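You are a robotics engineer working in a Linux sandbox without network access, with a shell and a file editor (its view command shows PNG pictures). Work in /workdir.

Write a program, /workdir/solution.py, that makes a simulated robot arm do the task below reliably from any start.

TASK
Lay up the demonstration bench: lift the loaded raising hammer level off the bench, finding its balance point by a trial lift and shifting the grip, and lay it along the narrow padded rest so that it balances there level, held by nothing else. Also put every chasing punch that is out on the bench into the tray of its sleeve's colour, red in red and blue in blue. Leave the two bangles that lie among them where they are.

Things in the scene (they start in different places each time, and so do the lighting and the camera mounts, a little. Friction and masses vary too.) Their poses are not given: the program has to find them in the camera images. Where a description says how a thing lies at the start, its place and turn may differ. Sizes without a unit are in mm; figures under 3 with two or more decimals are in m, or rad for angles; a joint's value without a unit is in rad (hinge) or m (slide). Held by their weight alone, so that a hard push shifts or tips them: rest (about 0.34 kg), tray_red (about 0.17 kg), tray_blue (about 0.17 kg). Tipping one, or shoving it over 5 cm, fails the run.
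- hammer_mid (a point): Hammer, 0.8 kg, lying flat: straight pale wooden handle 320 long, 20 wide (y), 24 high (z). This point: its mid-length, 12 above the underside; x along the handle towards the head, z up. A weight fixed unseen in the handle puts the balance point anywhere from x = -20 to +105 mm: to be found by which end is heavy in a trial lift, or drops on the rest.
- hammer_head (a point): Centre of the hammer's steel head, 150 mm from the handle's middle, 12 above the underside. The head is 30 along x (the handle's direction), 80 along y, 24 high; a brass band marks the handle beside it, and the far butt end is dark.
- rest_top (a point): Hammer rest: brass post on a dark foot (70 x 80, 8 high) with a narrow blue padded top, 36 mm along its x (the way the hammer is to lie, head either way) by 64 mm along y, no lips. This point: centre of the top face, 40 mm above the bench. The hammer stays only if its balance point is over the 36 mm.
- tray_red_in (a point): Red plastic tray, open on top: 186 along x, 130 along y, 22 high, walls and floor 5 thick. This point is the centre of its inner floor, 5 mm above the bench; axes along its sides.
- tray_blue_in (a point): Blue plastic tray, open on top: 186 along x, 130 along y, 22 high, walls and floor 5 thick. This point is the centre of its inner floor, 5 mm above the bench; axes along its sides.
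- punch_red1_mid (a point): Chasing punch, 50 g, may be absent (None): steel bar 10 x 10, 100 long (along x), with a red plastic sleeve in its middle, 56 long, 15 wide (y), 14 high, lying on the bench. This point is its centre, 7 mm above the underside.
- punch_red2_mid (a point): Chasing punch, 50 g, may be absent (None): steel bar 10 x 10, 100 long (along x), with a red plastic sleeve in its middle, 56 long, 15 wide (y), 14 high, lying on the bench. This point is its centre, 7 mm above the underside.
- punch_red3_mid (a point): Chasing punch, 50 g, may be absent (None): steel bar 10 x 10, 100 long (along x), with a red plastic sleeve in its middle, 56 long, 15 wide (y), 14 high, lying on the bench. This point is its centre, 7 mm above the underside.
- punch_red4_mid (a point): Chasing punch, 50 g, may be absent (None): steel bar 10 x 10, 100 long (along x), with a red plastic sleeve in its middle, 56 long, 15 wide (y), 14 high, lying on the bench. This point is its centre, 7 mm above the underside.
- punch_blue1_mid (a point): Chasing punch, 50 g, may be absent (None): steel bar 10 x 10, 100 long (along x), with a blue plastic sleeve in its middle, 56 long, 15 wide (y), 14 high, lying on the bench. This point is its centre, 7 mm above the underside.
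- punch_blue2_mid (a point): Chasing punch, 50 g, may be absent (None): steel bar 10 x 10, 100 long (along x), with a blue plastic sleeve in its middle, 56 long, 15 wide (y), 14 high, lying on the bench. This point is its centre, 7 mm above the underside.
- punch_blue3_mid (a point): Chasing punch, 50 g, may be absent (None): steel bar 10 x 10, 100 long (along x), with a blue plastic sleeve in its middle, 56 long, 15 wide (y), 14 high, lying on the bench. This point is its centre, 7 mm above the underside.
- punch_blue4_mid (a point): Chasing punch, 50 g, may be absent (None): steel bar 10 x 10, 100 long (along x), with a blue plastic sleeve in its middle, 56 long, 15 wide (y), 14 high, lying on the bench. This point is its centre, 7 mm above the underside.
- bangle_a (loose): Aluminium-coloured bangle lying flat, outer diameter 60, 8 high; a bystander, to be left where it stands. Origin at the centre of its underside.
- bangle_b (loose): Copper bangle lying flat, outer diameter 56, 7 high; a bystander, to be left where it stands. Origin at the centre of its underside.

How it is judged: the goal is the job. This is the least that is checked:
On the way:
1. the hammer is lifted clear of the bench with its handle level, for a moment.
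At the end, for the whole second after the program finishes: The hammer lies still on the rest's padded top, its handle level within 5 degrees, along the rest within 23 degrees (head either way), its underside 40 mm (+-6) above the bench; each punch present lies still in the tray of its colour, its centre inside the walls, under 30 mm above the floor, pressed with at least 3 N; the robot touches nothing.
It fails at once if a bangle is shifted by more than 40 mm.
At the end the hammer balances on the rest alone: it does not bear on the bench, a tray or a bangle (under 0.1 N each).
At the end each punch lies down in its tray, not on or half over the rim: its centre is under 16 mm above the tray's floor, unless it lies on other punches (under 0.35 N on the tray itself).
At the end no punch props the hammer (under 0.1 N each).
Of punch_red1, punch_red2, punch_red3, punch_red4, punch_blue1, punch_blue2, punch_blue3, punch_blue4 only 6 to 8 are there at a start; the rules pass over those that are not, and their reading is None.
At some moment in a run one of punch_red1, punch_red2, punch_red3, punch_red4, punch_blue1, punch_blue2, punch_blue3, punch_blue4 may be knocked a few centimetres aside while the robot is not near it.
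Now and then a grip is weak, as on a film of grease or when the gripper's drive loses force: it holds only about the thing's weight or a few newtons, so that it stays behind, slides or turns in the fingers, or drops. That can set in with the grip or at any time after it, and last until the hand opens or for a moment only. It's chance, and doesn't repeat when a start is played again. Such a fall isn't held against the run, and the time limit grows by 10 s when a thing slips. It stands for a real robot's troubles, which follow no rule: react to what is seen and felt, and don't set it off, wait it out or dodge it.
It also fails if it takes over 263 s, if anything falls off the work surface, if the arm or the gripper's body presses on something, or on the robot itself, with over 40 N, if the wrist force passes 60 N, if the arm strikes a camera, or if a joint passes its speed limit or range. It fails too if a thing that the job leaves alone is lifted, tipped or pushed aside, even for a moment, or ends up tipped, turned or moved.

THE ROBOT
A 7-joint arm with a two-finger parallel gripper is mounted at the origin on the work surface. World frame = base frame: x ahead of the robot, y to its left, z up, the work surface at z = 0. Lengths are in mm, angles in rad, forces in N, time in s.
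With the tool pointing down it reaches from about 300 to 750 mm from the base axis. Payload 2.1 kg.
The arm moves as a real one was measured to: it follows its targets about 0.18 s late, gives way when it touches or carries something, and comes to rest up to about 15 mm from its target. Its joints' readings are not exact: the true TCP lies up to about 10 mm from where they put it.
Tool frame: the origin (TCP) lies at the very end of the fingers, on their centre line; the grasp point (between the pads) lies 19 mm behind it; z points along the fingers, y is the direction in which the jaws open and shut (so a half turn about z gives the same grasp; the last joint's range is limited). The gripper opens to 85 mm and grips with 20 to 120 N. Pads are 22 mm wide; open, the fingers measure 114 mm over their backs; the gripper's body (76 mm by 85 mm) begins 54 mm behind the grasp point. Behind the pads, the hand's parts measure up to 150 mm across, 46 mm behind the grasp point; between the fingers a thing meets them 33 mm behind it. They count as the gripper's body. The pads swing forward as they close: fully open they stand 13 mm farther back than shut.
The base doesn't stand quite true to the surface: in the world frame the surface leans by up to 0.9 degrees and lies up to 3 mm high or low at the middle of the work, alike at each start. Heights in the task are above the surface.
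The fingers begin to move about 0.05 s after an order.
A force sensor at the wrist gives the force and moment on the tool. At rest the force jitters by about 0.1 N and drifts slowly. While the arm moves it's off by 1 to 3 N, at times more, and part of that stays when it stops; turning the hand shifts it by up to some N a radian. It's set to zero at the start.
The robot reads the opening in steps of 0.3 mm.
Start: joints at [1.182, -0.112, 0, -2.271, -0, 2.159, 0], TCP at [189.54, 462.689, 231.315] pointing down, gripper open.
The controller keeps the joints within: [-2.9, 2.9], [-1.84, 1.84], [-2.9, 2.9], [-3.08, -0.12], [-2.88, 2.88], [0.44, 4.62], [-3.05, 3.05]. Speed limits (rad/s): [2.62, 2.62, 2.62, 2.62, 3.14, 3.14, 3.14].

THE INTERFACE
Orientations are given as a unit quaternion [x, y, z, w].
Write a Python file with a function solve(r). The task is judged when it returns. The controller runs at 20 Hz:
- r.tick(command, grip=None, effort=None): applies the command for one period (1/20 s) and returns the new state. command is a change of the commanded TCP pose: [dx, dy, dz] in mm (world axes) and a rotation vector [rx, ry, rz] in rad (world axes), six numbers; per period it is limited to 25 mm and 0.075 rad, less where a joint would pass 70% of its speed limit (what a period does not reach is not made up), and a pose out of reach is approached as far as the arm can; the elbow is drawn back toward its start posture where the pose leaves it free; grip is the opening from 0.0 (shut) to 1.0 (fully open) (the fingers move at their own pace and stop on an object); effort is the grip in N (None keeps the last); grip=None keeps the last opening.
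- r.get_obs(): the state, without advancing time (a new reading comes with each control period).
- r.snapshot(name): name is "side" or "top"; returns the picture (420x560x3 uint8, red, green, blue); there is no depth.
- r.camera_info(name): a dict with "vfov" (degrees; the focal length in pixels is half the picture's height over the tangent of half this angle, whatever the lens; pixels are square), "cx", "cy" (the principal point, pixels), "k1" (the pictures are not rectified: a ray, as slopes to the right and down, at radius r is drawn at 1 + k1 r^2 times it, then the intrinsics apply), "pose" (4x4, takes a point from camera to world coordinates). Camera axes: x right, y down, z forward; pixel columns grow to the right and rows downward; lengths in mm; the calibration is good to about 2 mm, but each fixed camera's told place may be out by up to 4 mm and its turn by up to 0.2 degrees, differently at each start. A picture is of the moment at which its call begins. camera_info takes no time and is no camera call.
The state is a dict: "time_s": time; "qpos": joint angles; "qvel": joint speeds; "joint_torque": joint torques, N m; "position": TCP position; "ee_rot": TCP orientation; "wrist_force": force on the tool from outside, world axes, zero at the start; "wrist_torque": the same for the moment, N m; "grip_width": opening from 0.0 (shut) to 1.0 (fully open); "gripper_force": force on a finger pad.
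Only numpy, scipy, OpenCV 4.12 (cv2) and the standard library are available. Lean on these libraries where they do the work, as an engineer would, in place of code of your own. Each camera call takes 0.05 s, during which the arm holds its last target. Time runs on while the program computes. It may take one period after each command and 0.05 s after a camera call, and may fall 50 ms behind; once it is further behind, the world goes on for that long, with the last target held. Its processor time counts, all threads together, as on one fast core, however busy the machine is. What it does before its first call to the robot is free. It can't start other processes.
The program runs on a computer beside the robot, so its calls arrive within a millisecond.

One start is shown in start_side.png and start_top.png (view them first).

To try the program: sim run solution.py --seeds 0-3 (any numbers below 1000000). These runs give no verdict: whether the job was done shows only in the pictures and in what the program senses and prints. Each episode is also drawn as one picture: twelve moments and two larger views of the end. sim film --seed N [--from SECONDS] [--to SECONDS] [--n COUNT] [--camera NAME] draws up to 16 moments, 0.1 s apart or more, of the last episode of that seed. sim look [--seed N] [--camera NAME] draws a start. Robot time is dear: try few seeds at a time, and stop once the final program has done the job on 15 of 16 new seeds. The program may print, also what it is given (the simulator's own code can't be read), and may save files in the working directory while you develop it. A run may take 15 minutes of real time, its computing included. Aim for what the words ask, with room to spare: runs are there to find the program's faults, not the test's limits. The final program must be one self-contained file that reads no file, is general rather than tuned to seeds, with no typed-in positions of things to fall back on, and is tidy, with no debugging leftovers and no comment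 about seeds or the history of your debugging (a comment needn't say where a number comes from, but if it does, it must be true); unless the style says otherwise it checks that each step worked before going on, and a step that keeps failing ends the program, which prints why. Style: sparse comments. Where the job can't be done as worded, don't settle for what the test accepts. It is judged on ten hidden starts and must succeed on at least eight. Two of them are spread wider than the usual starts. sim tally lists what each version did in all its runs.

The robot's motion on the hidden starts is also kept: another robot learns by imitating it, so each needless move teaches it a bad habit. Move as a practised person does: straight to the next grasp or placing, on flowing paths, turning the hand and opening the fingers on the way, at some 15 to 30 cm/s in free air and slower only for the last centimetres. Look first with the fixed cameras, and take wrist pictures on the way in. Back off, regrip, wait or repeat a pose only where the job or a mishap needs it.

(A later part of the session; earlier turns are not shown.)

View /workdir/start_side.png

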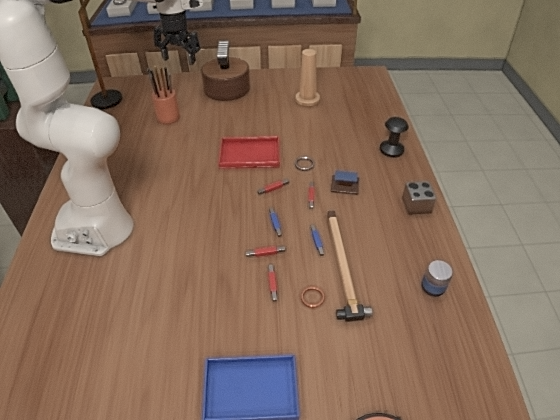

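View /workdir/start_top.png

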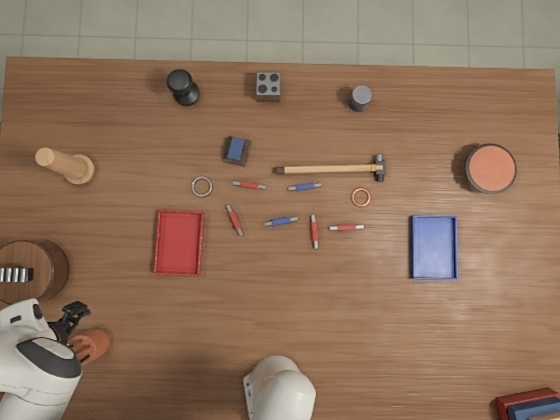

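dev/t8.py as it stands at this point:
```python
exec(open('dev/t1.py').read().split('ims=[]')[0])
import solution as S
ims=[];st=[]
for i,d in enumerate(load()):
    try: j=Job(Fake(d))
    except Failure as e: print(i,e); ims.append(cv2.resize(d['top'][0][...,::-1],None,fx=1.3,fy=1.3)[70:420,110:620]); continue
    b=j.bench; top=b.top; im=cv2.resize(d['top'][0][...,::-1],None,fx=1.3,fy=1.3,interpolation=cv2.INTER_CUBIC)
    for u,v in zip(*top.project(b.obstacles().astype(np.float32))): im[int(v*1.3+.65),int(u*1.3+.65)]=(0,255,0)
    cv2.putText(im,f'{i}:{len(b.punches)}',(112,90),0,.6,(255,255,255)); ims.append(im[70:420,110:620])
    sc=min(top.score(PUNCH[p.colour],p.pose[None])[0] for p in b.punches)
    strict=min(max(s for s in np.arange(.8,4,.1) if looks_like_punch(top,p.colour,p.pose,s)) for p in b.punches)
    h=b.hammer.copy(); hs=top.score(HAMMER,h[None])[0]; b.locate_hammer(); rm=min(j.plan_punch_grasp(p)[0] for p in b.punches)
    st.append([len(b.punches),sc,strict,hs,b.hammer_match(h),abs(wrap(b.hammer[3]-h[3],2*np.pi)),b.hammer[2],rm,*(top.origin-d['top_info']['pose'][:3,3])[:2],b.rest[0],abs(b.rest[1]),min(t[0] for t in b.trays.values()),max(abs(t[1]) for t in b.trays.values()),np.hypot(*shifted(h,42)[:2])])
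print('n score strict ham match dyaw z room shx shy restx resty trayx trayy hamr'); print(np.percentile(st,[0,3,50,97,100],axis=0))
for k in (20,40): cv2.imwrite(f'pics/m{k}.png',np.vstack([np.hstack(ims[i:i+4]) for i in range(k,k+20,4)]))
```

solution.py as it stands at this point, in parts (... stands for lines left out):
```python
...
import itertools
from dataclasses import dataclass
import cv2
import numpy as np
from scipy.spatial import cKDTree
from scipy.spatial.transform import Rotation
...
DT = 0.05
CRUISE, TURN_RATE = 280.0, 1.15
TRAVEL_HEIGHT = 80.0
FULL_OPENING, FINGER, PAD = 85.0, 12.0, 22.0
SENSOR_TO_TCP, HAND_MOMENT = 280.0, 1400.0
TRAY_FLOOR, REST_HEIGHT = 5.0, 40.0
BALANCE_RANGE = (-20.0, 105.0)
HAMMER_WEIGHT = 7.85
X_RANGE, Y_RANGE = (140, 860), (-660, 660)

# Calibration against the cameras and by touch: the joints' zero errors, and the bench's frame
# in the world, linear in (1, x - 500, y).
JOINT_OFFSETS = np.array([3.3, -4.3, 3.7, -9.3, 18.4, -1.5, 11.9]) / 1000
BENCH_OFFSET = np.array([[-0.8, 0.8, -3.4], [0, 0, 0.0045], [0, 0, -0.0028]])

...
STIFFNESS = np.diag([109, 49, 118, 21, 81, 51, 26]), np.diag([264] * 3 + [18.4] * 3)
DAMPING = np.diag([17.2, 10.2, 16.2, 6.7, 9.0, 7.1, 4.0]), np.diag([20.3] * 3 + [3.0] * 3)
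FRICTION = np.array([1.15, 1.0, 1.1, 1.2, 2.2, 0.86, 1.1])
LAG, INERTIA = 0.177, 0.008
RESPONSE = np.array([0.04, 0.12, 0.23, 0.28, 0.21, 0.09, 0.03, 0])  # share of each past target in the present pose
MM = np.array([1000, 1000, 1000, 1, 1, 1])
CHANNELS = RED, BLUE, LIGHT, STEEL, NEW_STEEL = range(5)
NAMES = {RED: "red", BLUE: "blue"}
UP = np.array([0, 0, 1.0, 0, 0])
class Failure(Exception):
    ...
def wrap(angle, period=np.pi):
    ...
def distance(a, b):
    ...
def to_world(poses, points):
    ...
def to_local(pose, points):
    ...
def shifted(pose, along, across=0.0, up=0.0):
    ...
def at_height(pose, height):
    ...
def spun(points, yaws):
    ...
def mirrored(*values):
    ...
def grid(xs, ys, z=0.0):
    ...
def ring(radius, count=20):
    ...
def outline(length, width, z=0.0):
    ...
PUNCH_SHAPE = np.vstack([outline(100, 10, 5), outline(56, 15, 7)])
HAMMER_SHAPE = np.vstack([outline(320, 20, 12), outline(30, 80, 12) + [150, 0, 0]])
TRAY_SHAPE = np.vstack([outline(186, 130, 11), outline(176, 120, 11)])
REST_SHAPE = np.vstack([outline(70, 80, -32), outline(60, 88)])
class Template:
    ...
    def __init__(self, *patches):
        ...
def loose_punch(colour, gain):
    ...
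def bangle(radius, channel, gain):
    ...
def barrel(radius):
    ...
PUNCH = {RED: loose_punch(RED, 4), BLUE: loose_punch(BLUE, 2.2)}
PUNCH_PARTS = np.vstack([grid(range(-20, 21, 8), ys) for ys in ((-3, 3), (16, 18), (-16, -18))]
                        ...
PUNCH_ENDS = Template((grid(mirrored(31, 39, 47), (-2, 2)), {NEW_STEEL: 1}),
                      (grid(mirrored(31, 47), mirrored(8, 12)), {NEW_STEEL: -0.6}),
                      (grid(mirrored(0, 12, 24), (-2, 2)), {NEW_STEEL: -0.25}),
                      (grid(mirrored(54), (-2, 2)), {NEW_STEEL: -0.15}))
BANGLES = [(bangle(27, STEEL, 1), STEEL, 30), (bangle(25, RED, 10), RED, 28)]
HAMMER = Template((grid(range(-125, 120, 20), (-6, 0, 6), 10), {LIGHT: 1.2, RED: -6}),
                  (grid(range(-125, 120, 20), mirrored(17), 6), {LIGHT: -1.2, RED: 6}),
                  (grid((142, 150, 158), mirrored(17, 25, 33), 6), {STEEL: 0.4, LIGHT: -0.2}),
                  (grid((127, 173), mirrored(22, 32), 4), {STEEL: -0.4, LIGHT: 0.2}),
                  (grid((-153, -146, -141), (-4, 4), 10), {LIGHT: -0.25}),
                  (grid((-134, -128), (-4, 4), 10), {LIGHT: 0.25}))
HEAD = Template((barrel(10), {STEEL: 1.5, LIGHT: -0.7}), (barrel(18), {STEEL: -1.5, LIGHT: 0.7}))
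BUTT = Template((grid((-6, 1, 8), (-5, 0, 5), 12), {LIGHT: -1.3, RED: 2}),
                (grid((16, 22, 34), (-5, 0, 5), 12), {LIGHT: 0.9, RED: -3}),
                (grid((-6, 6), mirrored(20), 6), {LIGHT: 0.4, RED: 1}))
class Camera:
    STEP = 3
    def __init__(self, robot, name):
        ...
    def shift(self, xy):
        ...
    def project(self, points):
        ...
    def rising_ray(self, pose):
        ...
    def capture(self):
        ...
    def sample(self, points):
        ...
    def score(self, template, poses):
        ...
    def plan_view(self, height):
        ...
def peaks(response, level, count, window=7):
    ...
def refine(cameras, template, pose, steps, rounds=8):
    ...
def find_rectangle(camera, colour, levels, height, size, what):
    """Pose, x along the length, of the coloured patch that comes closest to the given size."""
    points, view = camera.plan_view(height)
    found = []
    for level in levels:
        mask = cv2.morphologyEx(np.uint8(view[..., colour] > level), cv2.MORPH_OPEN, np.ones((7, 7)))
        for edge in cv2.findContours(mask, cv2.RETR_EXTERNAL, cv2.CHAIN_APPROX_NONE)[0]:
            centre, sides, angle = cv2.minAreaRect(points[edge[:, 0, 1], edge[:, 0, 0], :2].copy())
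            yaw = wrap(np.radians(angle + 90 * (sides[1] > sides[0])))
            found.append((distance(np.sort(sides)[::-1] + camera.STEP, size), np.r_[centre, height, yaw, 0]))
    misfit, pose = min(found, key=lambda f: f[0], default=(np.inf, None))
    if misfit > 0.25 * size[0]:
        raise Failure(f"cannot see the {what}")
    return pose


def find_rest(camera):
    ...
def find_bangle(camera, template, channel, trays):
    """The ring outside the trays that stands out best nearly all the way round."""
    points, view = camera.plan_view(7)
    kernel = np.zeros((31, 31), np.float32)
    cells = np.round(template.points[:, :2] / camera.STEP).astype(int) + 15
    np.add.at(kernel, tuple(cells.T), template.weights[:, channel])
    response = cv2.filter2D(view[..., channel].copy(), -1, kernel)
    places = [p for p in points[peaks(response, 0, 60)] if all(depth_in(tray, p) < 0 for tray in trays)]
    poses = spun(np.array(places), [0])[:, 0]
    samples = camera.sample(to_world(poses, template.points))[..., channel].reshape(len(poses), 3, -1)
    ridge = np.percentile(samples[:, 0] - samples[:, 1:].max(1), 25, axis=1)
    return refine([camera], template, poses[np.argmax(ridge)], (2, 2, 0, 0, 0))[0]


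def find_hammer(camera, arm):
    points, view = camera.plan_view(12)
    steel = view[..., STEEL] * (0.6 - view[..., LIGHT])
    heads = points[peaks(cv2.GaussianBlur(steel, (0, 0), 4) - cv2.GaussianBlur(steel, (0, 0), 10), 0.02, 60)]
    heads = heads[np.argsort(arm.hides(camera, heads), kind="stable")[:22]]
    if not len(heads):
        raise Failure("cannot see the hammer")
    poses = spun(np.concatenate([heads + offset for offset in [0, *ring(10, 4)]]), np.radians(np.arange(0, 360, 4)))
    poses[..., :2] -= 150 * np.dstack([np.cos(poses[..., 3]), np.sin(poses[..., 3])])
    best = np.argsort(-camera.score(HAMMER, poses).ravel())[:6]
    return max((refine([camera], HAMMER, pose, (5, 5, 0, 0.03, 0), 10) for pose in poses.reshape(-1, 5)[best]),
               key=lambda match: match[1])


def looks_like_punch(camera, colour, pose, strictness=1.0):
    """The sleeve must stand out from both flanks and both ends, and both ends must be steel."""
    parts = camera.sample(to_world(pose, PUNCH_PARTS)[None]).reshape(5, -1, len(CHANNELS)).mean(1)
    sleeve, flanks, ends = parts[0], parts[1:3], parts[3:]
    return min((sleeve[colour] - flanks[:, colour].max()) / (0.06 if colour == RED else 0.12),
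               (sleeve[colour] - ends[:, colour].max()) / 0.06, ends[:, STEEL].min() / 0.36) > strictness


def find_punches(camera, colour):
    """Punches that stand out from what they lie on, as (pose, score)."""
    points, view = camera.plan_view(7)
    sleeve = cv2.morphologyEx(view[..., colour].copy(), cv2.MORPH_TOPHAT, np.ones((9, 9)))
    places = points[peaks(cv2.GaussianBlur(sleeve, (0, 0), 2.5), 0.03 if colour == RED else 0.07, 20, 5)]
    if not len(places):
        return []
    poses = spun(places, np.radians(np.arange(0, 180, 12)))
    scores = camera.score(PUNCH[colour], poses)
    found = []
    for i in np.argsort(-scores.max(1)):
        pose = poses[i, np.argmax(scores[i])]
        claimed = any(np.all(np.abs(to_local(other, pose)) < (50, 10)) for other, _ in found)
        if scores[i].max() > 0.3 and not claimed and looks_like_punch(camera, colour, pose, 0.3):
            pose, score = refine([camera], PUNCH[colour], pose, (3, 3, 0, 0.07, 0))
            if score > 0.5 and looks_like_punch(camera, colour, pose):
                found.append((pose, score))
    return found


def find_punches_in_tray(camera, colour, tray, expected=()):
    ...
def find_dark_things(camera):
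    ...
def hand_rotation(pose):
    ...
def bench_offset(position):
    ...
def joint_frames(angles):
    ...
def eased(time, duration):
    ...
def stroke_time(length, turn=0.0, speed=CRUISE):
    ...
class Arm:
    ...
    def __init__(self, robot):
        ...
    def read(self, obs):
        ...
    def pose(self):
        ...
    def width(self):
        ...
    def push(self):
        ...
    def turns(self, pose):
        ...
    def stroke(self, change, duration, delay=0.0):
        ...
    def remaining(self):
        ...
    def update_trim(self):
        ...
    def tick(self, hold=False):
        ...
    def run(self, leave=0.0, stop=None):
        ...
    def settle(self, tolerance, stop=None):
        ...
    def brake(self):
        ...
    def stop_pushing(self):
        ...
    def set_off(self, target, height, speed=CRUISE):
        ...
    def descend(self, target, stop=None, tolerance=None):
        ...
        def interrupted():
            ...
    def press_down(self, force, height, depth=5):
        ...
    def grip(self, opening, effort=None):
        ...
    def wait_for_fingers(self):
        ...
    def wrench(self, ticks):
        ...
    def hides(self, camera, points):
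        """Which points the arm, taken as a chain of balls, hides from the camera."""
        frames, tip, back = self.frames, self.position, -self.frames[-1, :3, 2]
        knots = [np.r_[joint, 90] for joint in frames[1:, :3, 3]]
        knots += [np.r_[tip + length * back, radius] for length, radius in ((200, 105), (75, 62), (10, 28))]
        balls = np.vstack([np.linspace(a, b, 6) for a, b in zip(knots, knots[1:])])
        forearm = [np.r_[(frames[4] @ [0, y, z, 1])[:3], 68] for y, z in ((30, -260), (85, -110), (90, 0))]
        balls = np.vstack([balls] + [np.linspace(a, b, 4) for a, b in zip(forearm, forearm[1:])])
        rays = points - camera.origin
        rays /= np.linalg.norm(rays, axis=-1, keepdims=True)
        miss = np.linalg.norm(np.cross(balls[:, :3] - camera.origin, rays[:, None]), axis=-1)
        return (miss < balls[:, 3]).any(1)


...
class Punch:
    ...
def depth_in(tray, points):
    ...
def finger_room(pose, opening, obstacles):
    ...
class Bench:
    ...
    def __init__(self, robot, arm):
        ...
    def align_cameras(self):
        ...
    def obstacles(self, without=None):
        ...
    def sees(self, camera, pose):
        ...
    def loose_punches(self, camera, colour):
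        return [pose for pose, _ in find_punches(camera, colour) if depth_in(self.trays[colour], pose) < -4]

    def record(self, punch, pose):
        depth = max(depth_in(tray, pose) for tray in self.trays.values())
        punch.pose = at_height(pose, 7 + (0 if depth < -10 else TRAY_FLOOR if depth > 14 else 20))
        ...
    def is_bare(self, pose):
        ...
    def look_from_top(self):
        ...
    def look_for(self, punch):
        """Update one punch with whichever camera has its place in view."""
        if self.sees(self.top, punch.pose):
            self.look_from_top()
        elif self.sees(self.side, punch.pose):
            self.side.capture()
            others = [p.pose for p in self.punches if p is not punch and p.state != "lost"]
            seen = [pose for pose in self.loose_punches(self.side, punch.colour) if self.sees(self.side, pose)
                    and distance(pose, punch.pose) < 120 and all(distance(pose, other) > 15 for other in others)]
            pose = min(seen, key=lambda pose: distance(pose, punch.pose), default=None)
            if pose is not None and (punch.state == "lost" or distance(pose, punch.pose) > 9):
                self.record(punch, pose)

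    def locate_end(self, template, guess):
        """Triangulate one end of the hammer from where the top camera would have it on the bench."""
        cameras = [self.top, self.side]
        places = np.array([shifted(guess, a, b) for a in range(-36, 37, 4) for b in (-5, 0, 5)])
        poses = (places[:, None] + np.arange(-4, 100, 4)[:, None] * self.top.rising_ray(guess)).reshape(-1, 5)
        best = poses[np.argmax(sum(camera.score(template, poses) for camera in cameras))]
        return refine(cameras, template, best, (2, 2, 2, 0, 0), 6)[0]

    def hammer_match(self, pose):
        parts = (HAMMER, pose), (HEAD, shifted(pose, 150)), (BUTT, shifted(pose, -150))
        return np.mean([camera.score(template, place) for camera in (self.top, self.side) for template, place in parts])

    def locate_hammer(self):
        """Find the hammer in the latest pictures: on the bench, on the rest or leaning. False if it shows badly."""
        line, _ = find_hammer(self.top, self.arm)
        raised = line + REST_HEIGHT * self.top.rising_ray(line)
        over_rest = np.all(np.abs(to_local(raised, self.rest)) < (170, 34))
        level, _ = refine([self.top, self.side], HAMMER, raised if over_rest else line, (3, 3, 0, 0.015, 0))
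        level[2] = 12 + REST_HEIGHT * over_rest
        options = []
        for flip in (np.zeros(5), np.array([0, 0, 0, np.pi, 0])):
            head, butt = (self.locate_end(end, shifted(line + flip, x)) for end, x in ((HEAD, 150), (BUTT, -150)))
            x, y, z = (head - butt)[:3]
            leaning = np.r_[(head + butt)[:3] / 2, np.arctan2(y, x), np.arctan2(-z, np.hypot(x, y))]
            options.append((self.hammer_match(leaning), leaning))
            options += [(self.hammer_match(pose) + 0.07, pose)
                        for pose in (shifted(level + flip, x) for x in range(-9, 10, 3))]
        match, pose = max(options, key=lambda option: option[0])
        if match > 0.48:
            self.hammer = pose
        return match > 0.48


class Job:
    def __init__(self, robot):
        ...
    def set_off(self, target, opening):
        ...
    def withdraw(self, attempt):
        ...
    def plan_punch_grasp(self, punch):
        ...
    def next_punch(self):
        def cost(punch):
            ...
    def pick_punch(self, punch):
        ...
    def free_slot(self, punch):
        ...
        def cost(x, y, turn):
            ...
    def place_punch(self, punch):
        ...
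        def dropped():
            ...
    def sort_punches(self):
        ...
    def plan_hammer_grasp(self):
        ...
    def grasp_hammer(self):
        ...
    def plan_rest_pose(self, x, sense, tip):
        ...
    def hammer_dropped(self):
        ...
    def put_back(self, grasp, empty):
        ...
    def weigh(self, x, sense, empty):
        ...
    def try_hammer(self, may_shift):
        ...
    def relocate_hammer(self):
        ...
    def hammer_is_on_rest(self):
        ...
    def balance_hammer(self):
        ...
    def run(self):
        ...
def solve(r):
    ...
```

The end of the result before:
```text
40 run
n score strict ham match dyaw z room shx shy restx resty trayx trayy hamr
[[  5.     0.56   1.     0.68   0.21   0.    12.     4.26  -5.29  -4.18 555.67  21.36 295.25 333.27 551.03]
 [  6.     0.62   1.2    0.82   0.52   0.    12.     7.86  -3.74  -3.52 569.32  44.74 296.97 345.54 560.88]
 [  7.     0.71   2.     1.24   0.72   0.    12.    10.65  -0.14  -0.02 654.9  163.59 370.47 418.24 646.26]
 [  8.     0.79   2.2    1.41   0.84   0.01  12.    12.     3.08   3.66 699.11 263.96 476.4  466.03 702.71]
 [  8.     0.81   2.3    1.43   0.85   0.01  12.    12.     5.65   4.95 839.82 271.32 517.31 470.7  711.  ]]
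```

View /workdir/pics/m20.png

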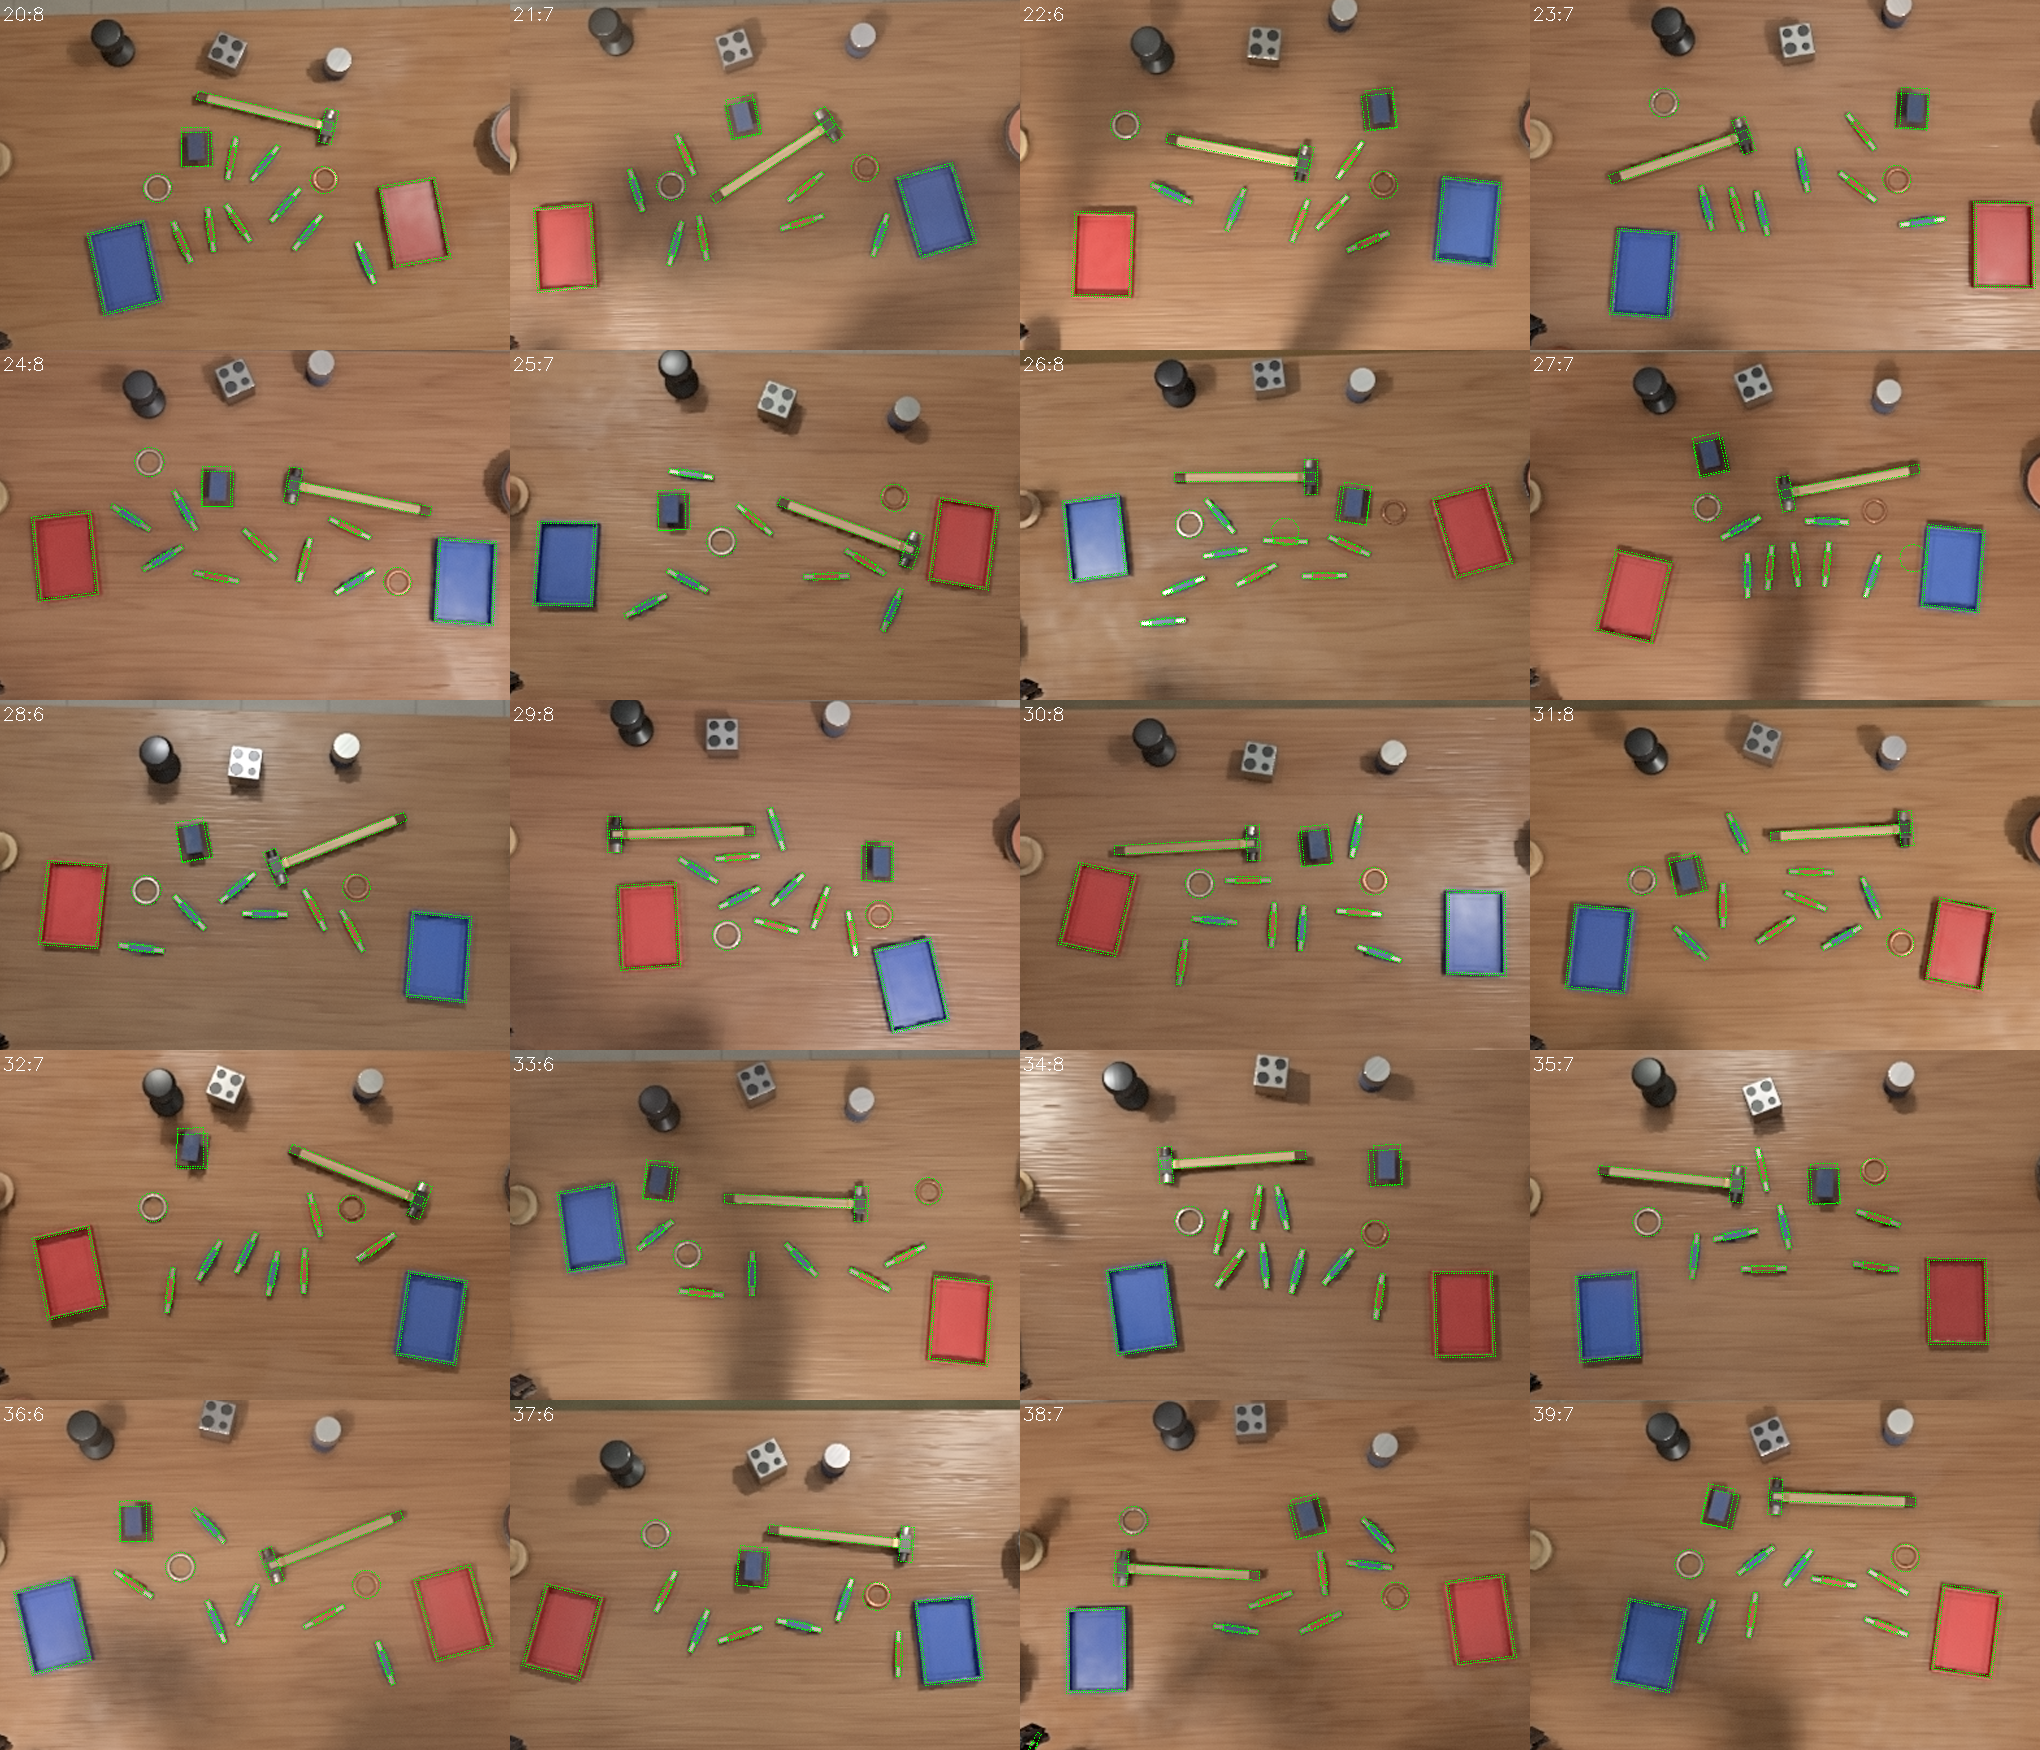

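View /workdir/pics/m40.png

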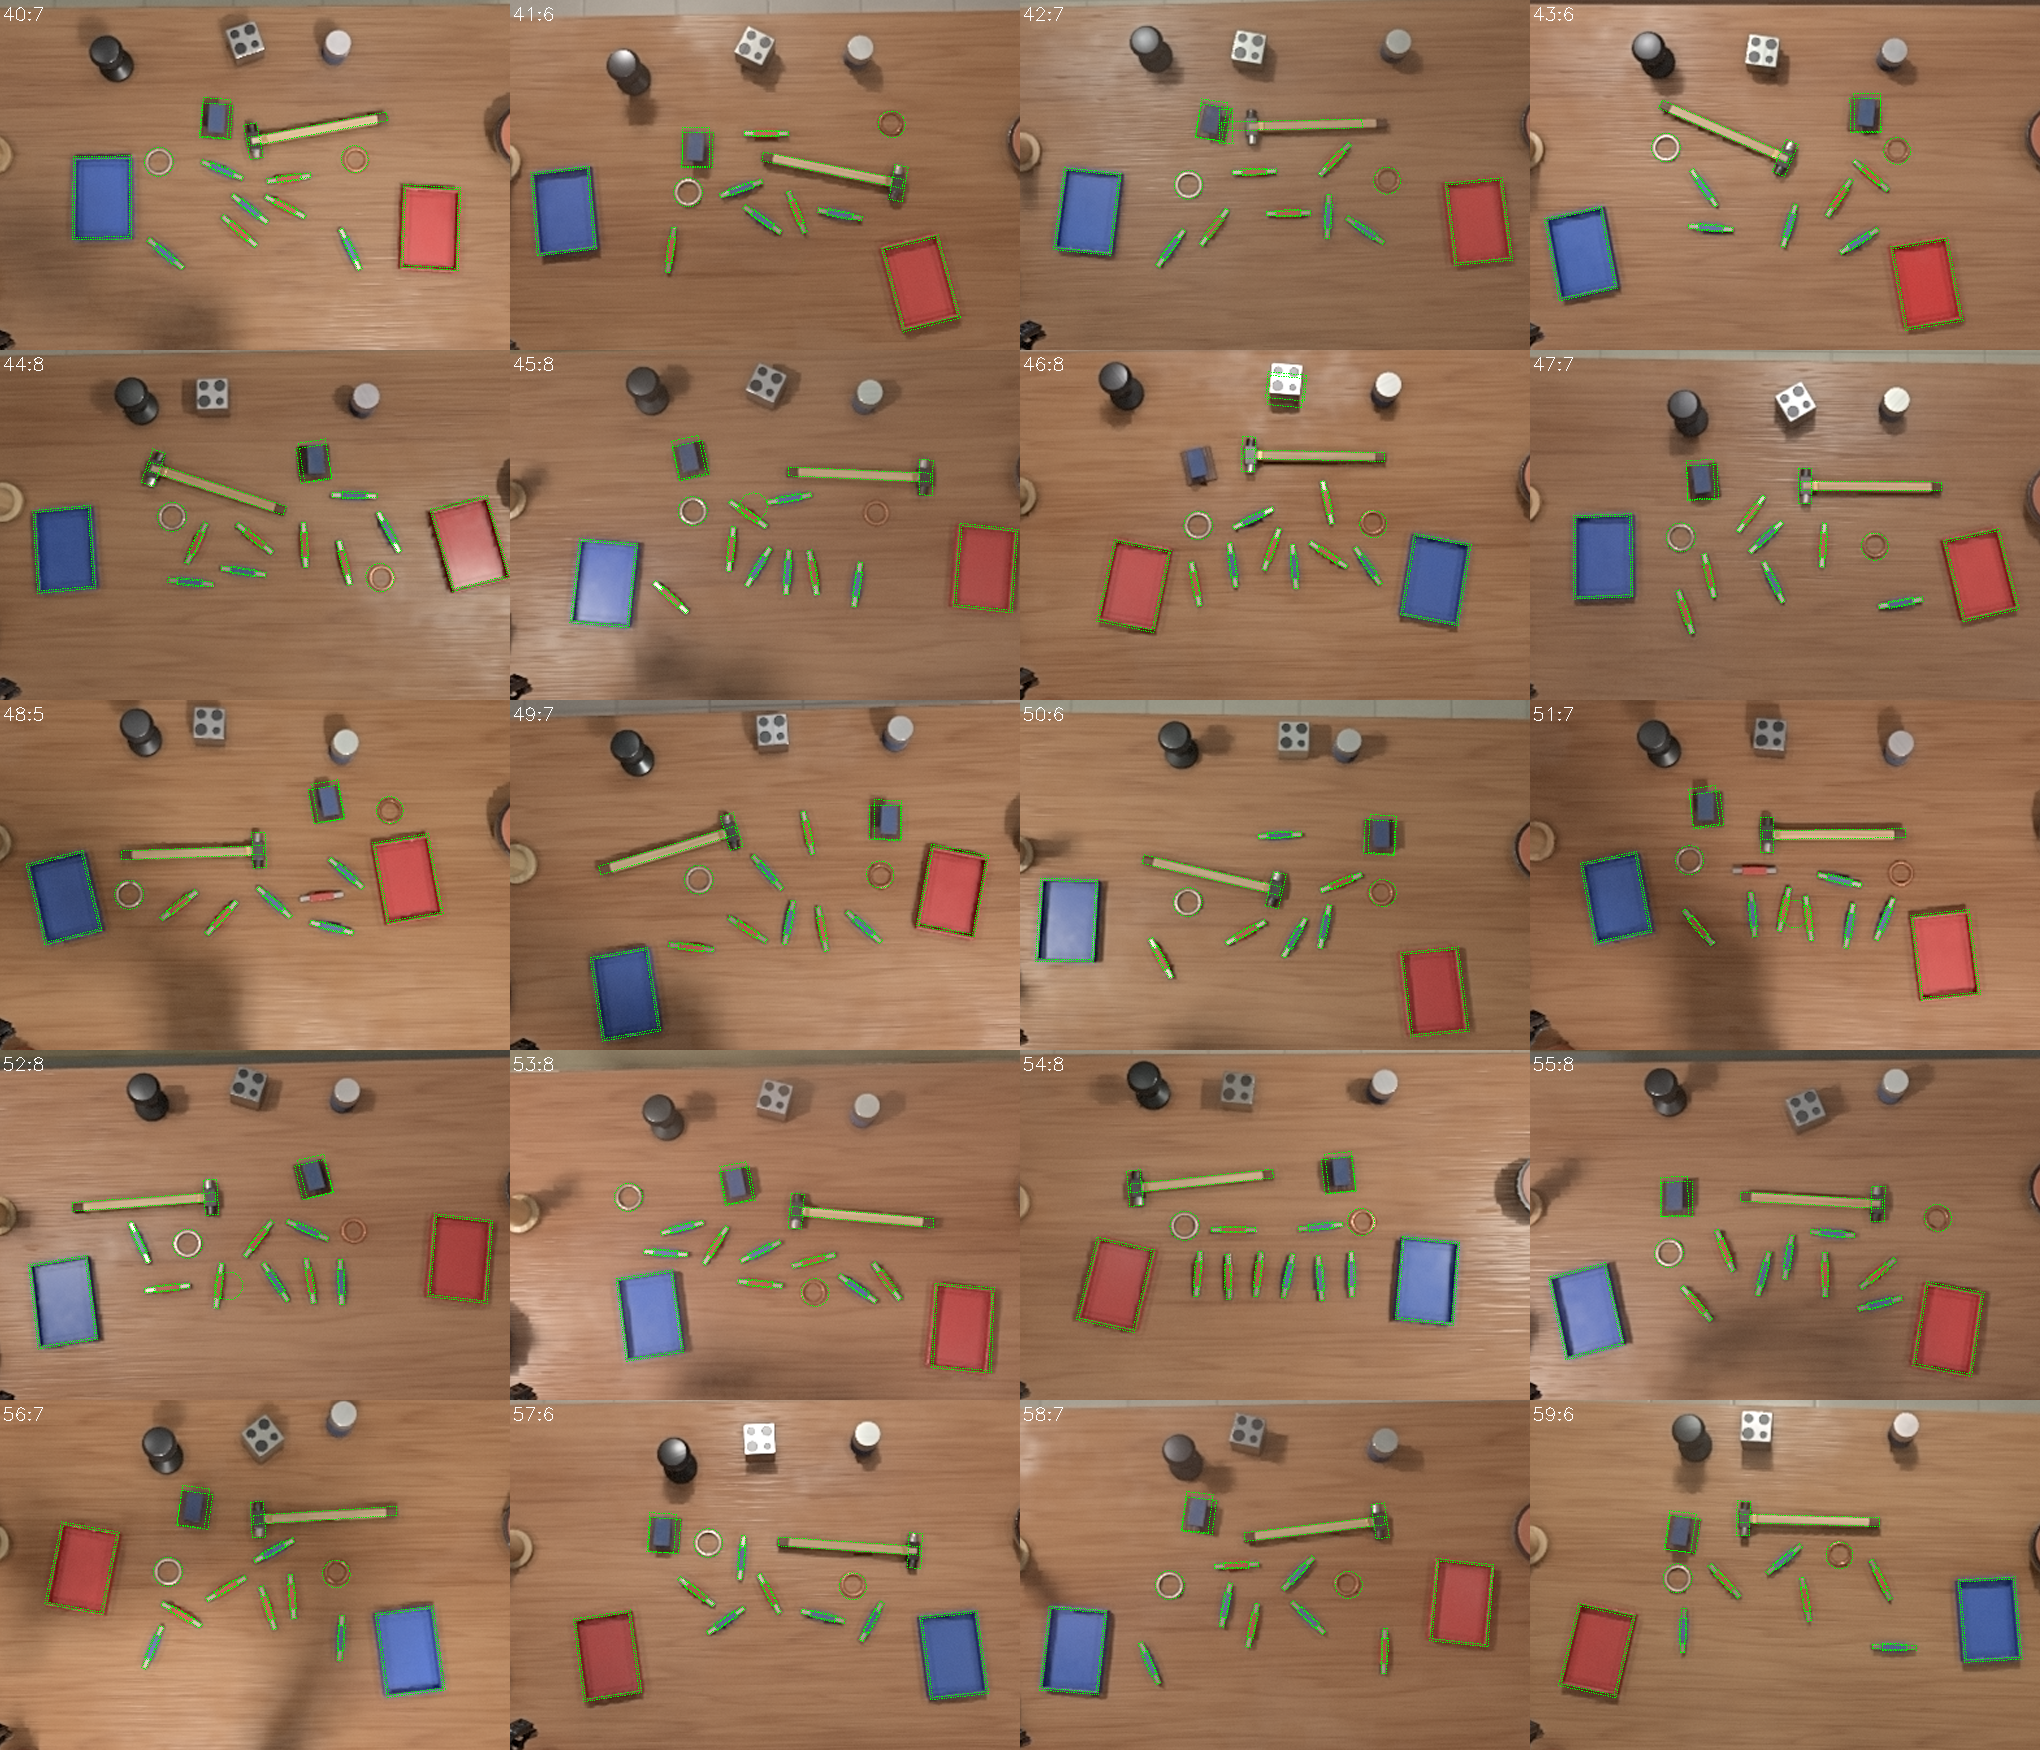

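```bash
cd /workdir; cat > dev/t9.py <<'E'
exec(open('dev/t1.py').read().split('ims=[]')[0])
import solution as S
S.looks_like_punch=lambda *a:True
rows=[]
for i,d in enumerate(load()):
    top=Camera(Fake(d),'top'); top.capture(); arm=Arm(Fake(d))
    T={c:find_rectangle(top,c,l,11,(188,135),'') for c,l in ((RED,(.07,.11,.15)),(BLUE,(.2,.27,.34)))}
    for c in NAMES:
        for p,s in find_punches(top,c):
            if depth_in(T[c],p)>-4: continue
            f=top.sample(to_world(p,PUNCH_PARTS)[None]).reshape(5,-1,5).mean(1)
            v=np.array([f[0,c],f[0,c]-f[1:3,c].max(),f[0,c]-f[3:,c].max(),f[3:,STEEL].min(),f[3:,STEEL].max(),s])
            if v[1]<(.09 if c==RED else .18) or v[2]<.1 or v[3]<.55 or s<.6: print(i,c,p[:2].round(),v)
    r=find_rest(top); rows.append(np.r_[top.sample(to_world(r,grid((-10,0,10),(-20,0,20)))[None])[0].mean(0)[:4],r[0]])
print(np.percentile([r for r in rows if r[4]<760],[0,5,50,95,100],axis=0),rows[46])
E
OMP_NUM_THREADS=1 python3 dev/t9.py
```

```text
0 0 [141. 597.] [0.04 0.03 0.04 0.48 0.66 0.55]
1 1 [509.  69.] [0.06 0.09 0.   0.55 0.56 0.52]
5 1 [657. 294.] [ 0.06  0.09 -0.    0.62  0.66  0.52]
8 0 [152. 585.] [0.08 0.08 0.08 0.39 0.71 0.6 ]
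10 1 [722. -68.] [ 0.06  0.11 -0.    0.52  0.55  0.51]
12 1 [628.  13.] [ 0.06  0.09 -0.    0.58  0.59  0.54]
23 1 [534. 344.] [0.05 0.11 0.   0.56 0.57 0.54]
25 1 [660. 197.] [0.24 0.18 0.09 0.93 0.94 0.7 ]
26 1 [413. 223.] [0.29 0.24 0.1  0.92 0.96 0.81]
26 1 [334. 271.] [0.26 0.19 0.08 0.92 0.92 0.71]
31 1 [ 653. -208.] [ 0.07  0.1  -0.    0.5   0.57  0.58]
38 0 [144. 582.] [0.12 0.1  0.11 0.47 0.6  0.56]
38 1 [537. 178.] [ 0.07  0.08 -0.    0.55  0.58  0.52]
48 0 [ 480. -147.] [0.18 0.09 0.18 0.32 0.8  0.59]
50 0 [138. 592.] [0.05 0.03 0.05 0.67 0.67 0.58]
52 0 [139. 583.] [0.06 0.04 0.05 0.27 0.51 0.51]
52 1 [534. 275.] [0.23 0.16 0.07 0.95 0.97 0.66]
55 0 [141. 583.] [0.06 0.04 0.05 0.53 0.66 0.59]
[[ -0.05   0.24  -0.08   0.25 553.34]
 [ -0.05   0.26  -0.03   0.27 572.48]
 [ -0.03   0.3    0.01   0.37 653.56]
 [ -0.01   0.32   0.05   0.51 690.94]
 [ -0.     0.33   0.08   0.52 701.35]] [ -0.03   0.19   0.27   0.92 840.76]
```

```bash
cd /workdir; python3 - <<'E'
s=open('solution.py').read()
def rep(a,b):
    global s
    assert s.count(a)==1,(s.count(a),a)
    s=s.replace(a,b)
def between(a,b,new):
    global s
    i=s.index(a); j=s.index(b,i); s=s[:i]+new+s[j:]
between("def looks_like_punch(","def find_punches(",'''def looks_like_punch(camera, colour, pose, strictness=1.0):
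    """The sleeve must have its colour and stand out from both flanks and both ends, which must be steel."""
    parts = camera.sample(to_world(pose, PUNCH_PARTS)[None]).reshape(5, -1, len(CHANNELS)).mean(1)
    sleeve, flanks, ends = parts[0, colour], parts[1:3, colour], parts[3:]
    cues = sleeve, sleeve - flanks.max(), sleeve - ends[:, colour].max(), ends[:, STEEL].min(), ends[:, STEEL].max()
    least = (0.07, 0.05, 0.06, 0.15, 0.5) if colour == RED else (0.15, 0.1, 0.03, 0.3, 0.5)
    return np.all(np.divide(cues, least) > strictness)


''')
rep("0.03 if colour == RED else 0.07, 20, 5)","0.025 if colour == RED else 0.06, 45, 5)")
rep("if scores[i].max() > 0.3 and not claimed","if scores[i].max() > 0.25 and not claimed")
rep("if score > 0.5 and looks_like_punch","if score > 0.42 and looks_like_punch")
rep("            found.append((distance(np.sort(sides)[::-1] + camera.STEP, size), np.r_[centre, height, yaw, 0]))",
"""            pose = np.r_[centre, height, yaw, 0]
            grey = camera.sample(to_world(pose, grid((-18, 0, 18), (-8, 8)))[None])[..., STEEL].mean()
            found.append((distance(np.sort(sides)[::-1] + camera.STEP, size) + 80 * max(grey - 0.65, 0), pose))""")
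rep("    if misfit > 0.25 * size[0]:","    if misfit > 0.3 * size[0]:")
between("    response = cv2.filter2D(view","    samples = camera.sample(to_world(poses, template.points))",'''    response = cv2.filter2D(np.minimum(view[..., channel], 0.06 if channel == RED else 1), -1, kernel)
    places = points[peaks(response, 0, 200)]
    poses = spun(places[np.all([depth_in(tray, places) < 0 for tray in trays], 0)], [0])[:, 0]
''')
between("    return max((refine([camera], HAMMER, pose, (5, 5","\n\ndef looks_like_punch",'''    line, _ = max((refine([camera], HAMMER, pose, (5, 5, 0, 0.03, 0)) for pose in poses.reshape(-1, 5)[best]),
                  key=lambda match: match[1])
    poses = np.array([shifted(line, x) + [0, 0, 0, flip, 0] for x in range(-160, 161, 4) for flip in (0, np.pi)])
    return refine([camera], HAMMER, poses[np.argmax(hammer_match([camera], poses))], (3, 3, 0, 0.015, 0))
''')
rep("def find_hammer(camera, arm):",'''def hammer_match(cameras, poses):
    """Handle, head and butt together."""
    poses = np.array(poses)
    parts = [(HAMMER, poses)] + [(end, np.c_[to_world(poses, [[x, 0, 0]])[:, 0], poses[:, 3:]])
                                 for end, x in ((HEAD, 150), (BUTT, -150))]
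    return np.mean([camera.score(template, places) for camera in cameras for template, places in parts], 0)


def find_hammer(camera, arm):''')
between("    def hammer_match(self","    def locate_hammer","")
between("            options.append((self.hammer_match(leaning)","        if match > 0.48:",'''            options += [(leaning, 0)] + [(shifted(level + flip, x), 0.07) for x in range(-9, 10, 3)]
        poses, preference = zip(*options)
        matches = hammer_match([self.top, self.side], poses) + preference
        match, pose = matches.max(), poses[np.argmax(matches)]
''')
rep('''        return [pose for pose, _ in find_punches(camera, colour) if depth_in(self.trays[colour], pose) < -4]
''','''        return [pose for pose, _ in find_punches(camera, colour)
                if depth_in(self.trays[colour], pose) < -4 and REACH[0] < np.hypot(*pose[:2]) < REACH[1]
                and min(distance(pose, self.rest), distance(pose, shifted(self.hammer, 150))) > 24
                and self.sees(camera, pose)]
''')
rep("X_RANGE, Y_RANGE =","REACH = (230, 790)\nX_RANGE, Y_RANGE =")
rep("(75, 62), (10, 28))","(75, 65), (10, 20 + self.width / 2))")
rep('''self.loose_punches(self.side, punch.colour) if self.sees(self.side, pose)
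                    and distance''','''self.loose_punches(self.side, punch.colour)
                    if distance''')
open('solution.py','w').write(s)
E
sed -i 's/b.hammer_match(h)/hammer_match([b.top,b.side],[h])[0]/; s/    try: j=Job(Fake(d))/    try: t0=time.time(); j=Job(Fake(d)); T=time.time()-t0/; s/np.hypot(\*shifted(h,42)\[:2\])\])/T])/' dev/t8.py
sed -i 's/^for k in (20,40).*/cv2.imwrite("pics\/m20.png",np.vstack([np.hstack([ims[i] for i in r]) for r in ((26,27,38,42),(45,46,48,51),(52,12,13,19))]))\nprint([int(s[0]) for s in st])/' dev/t8.py
OMP_NUM_THREADS=1 python3 dev/t8.py
```

View /workdir/pics/m20.png

```text
n score strict ham match dyaw z room shx shy restx resty trayx trayy hamr
[[  6.     0.59   1.4    0.81   0.48   0.    12.     7.08  -5.29  -4.23 555.58  34.1  295.25 333.22   0.29]
 [  6.     0.62   1.48   0.92   0.53   0.    12.     8.    -3.76  -3.54 569.32  48.1  296.97 345.56   0.31]
 [  7.     0.7    1.6    1.24   0.72   0.    12.    11.    -0.14  -0.01 655.11 164.18 370.45 418.21   0.34]
 [  8.     0.78   1.7    1.41   0.84   0.02  12.    12.     3.18   3.62 694.06 264.   476.48 466.08   0.56]
 [  8.     0.81   1.7    1.43   0.85   0.02  12.    12.     5.63   5.   700.83 271.32 517.22 470.7    0.57]]
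[6, 8, 8, 6, 7, 7, 6, 8, 6, 7, 8, 8, 8, 6, 8, 8, 6, 7, 8, 6, 8, 7, 6, 7, 8, 7, 8, 7, 6, 8, 8, 8, 7, 6, 8, 7, 6, 6, 6, 7, 7, 6, 7, 6, 8, 8, 8, 7, 6, 7, 6, 8, 8, 8, 8, 8, 7, 6, 7, 6]
```

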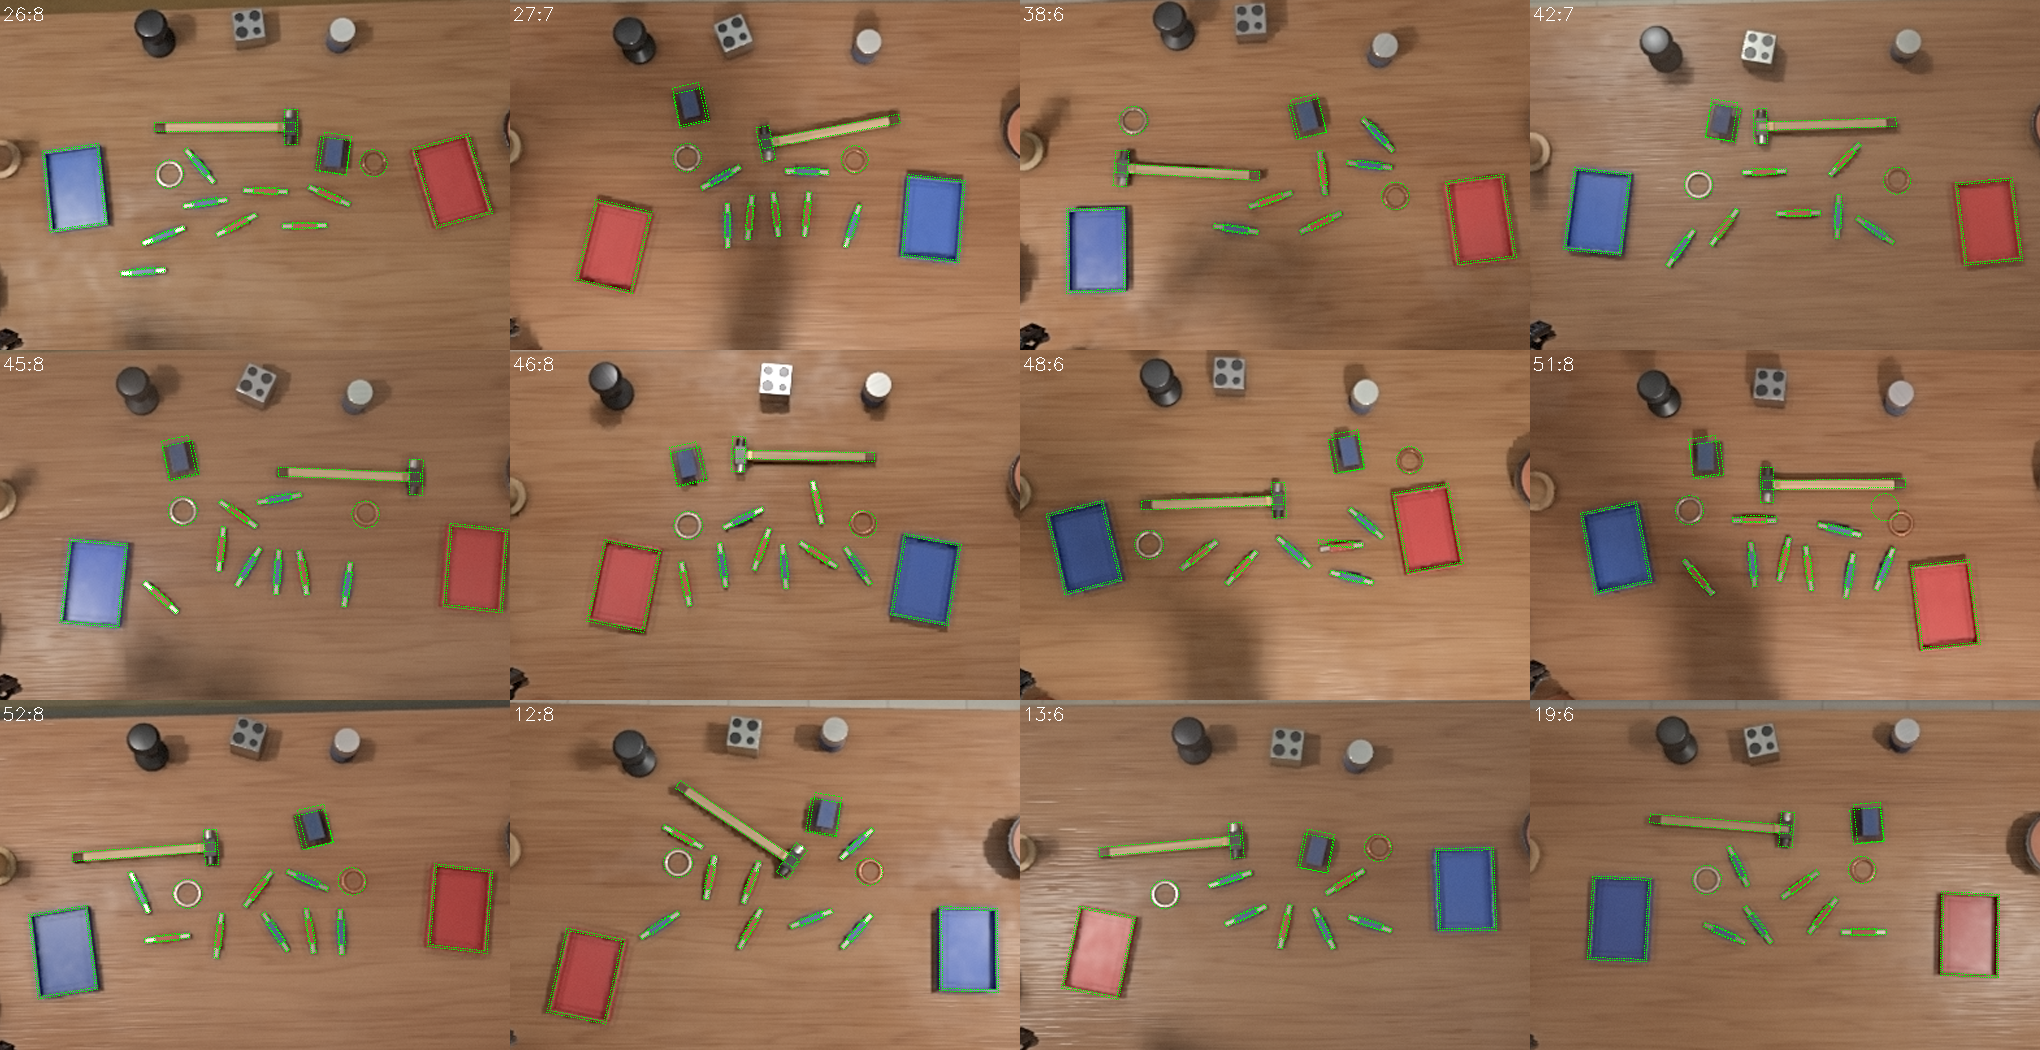

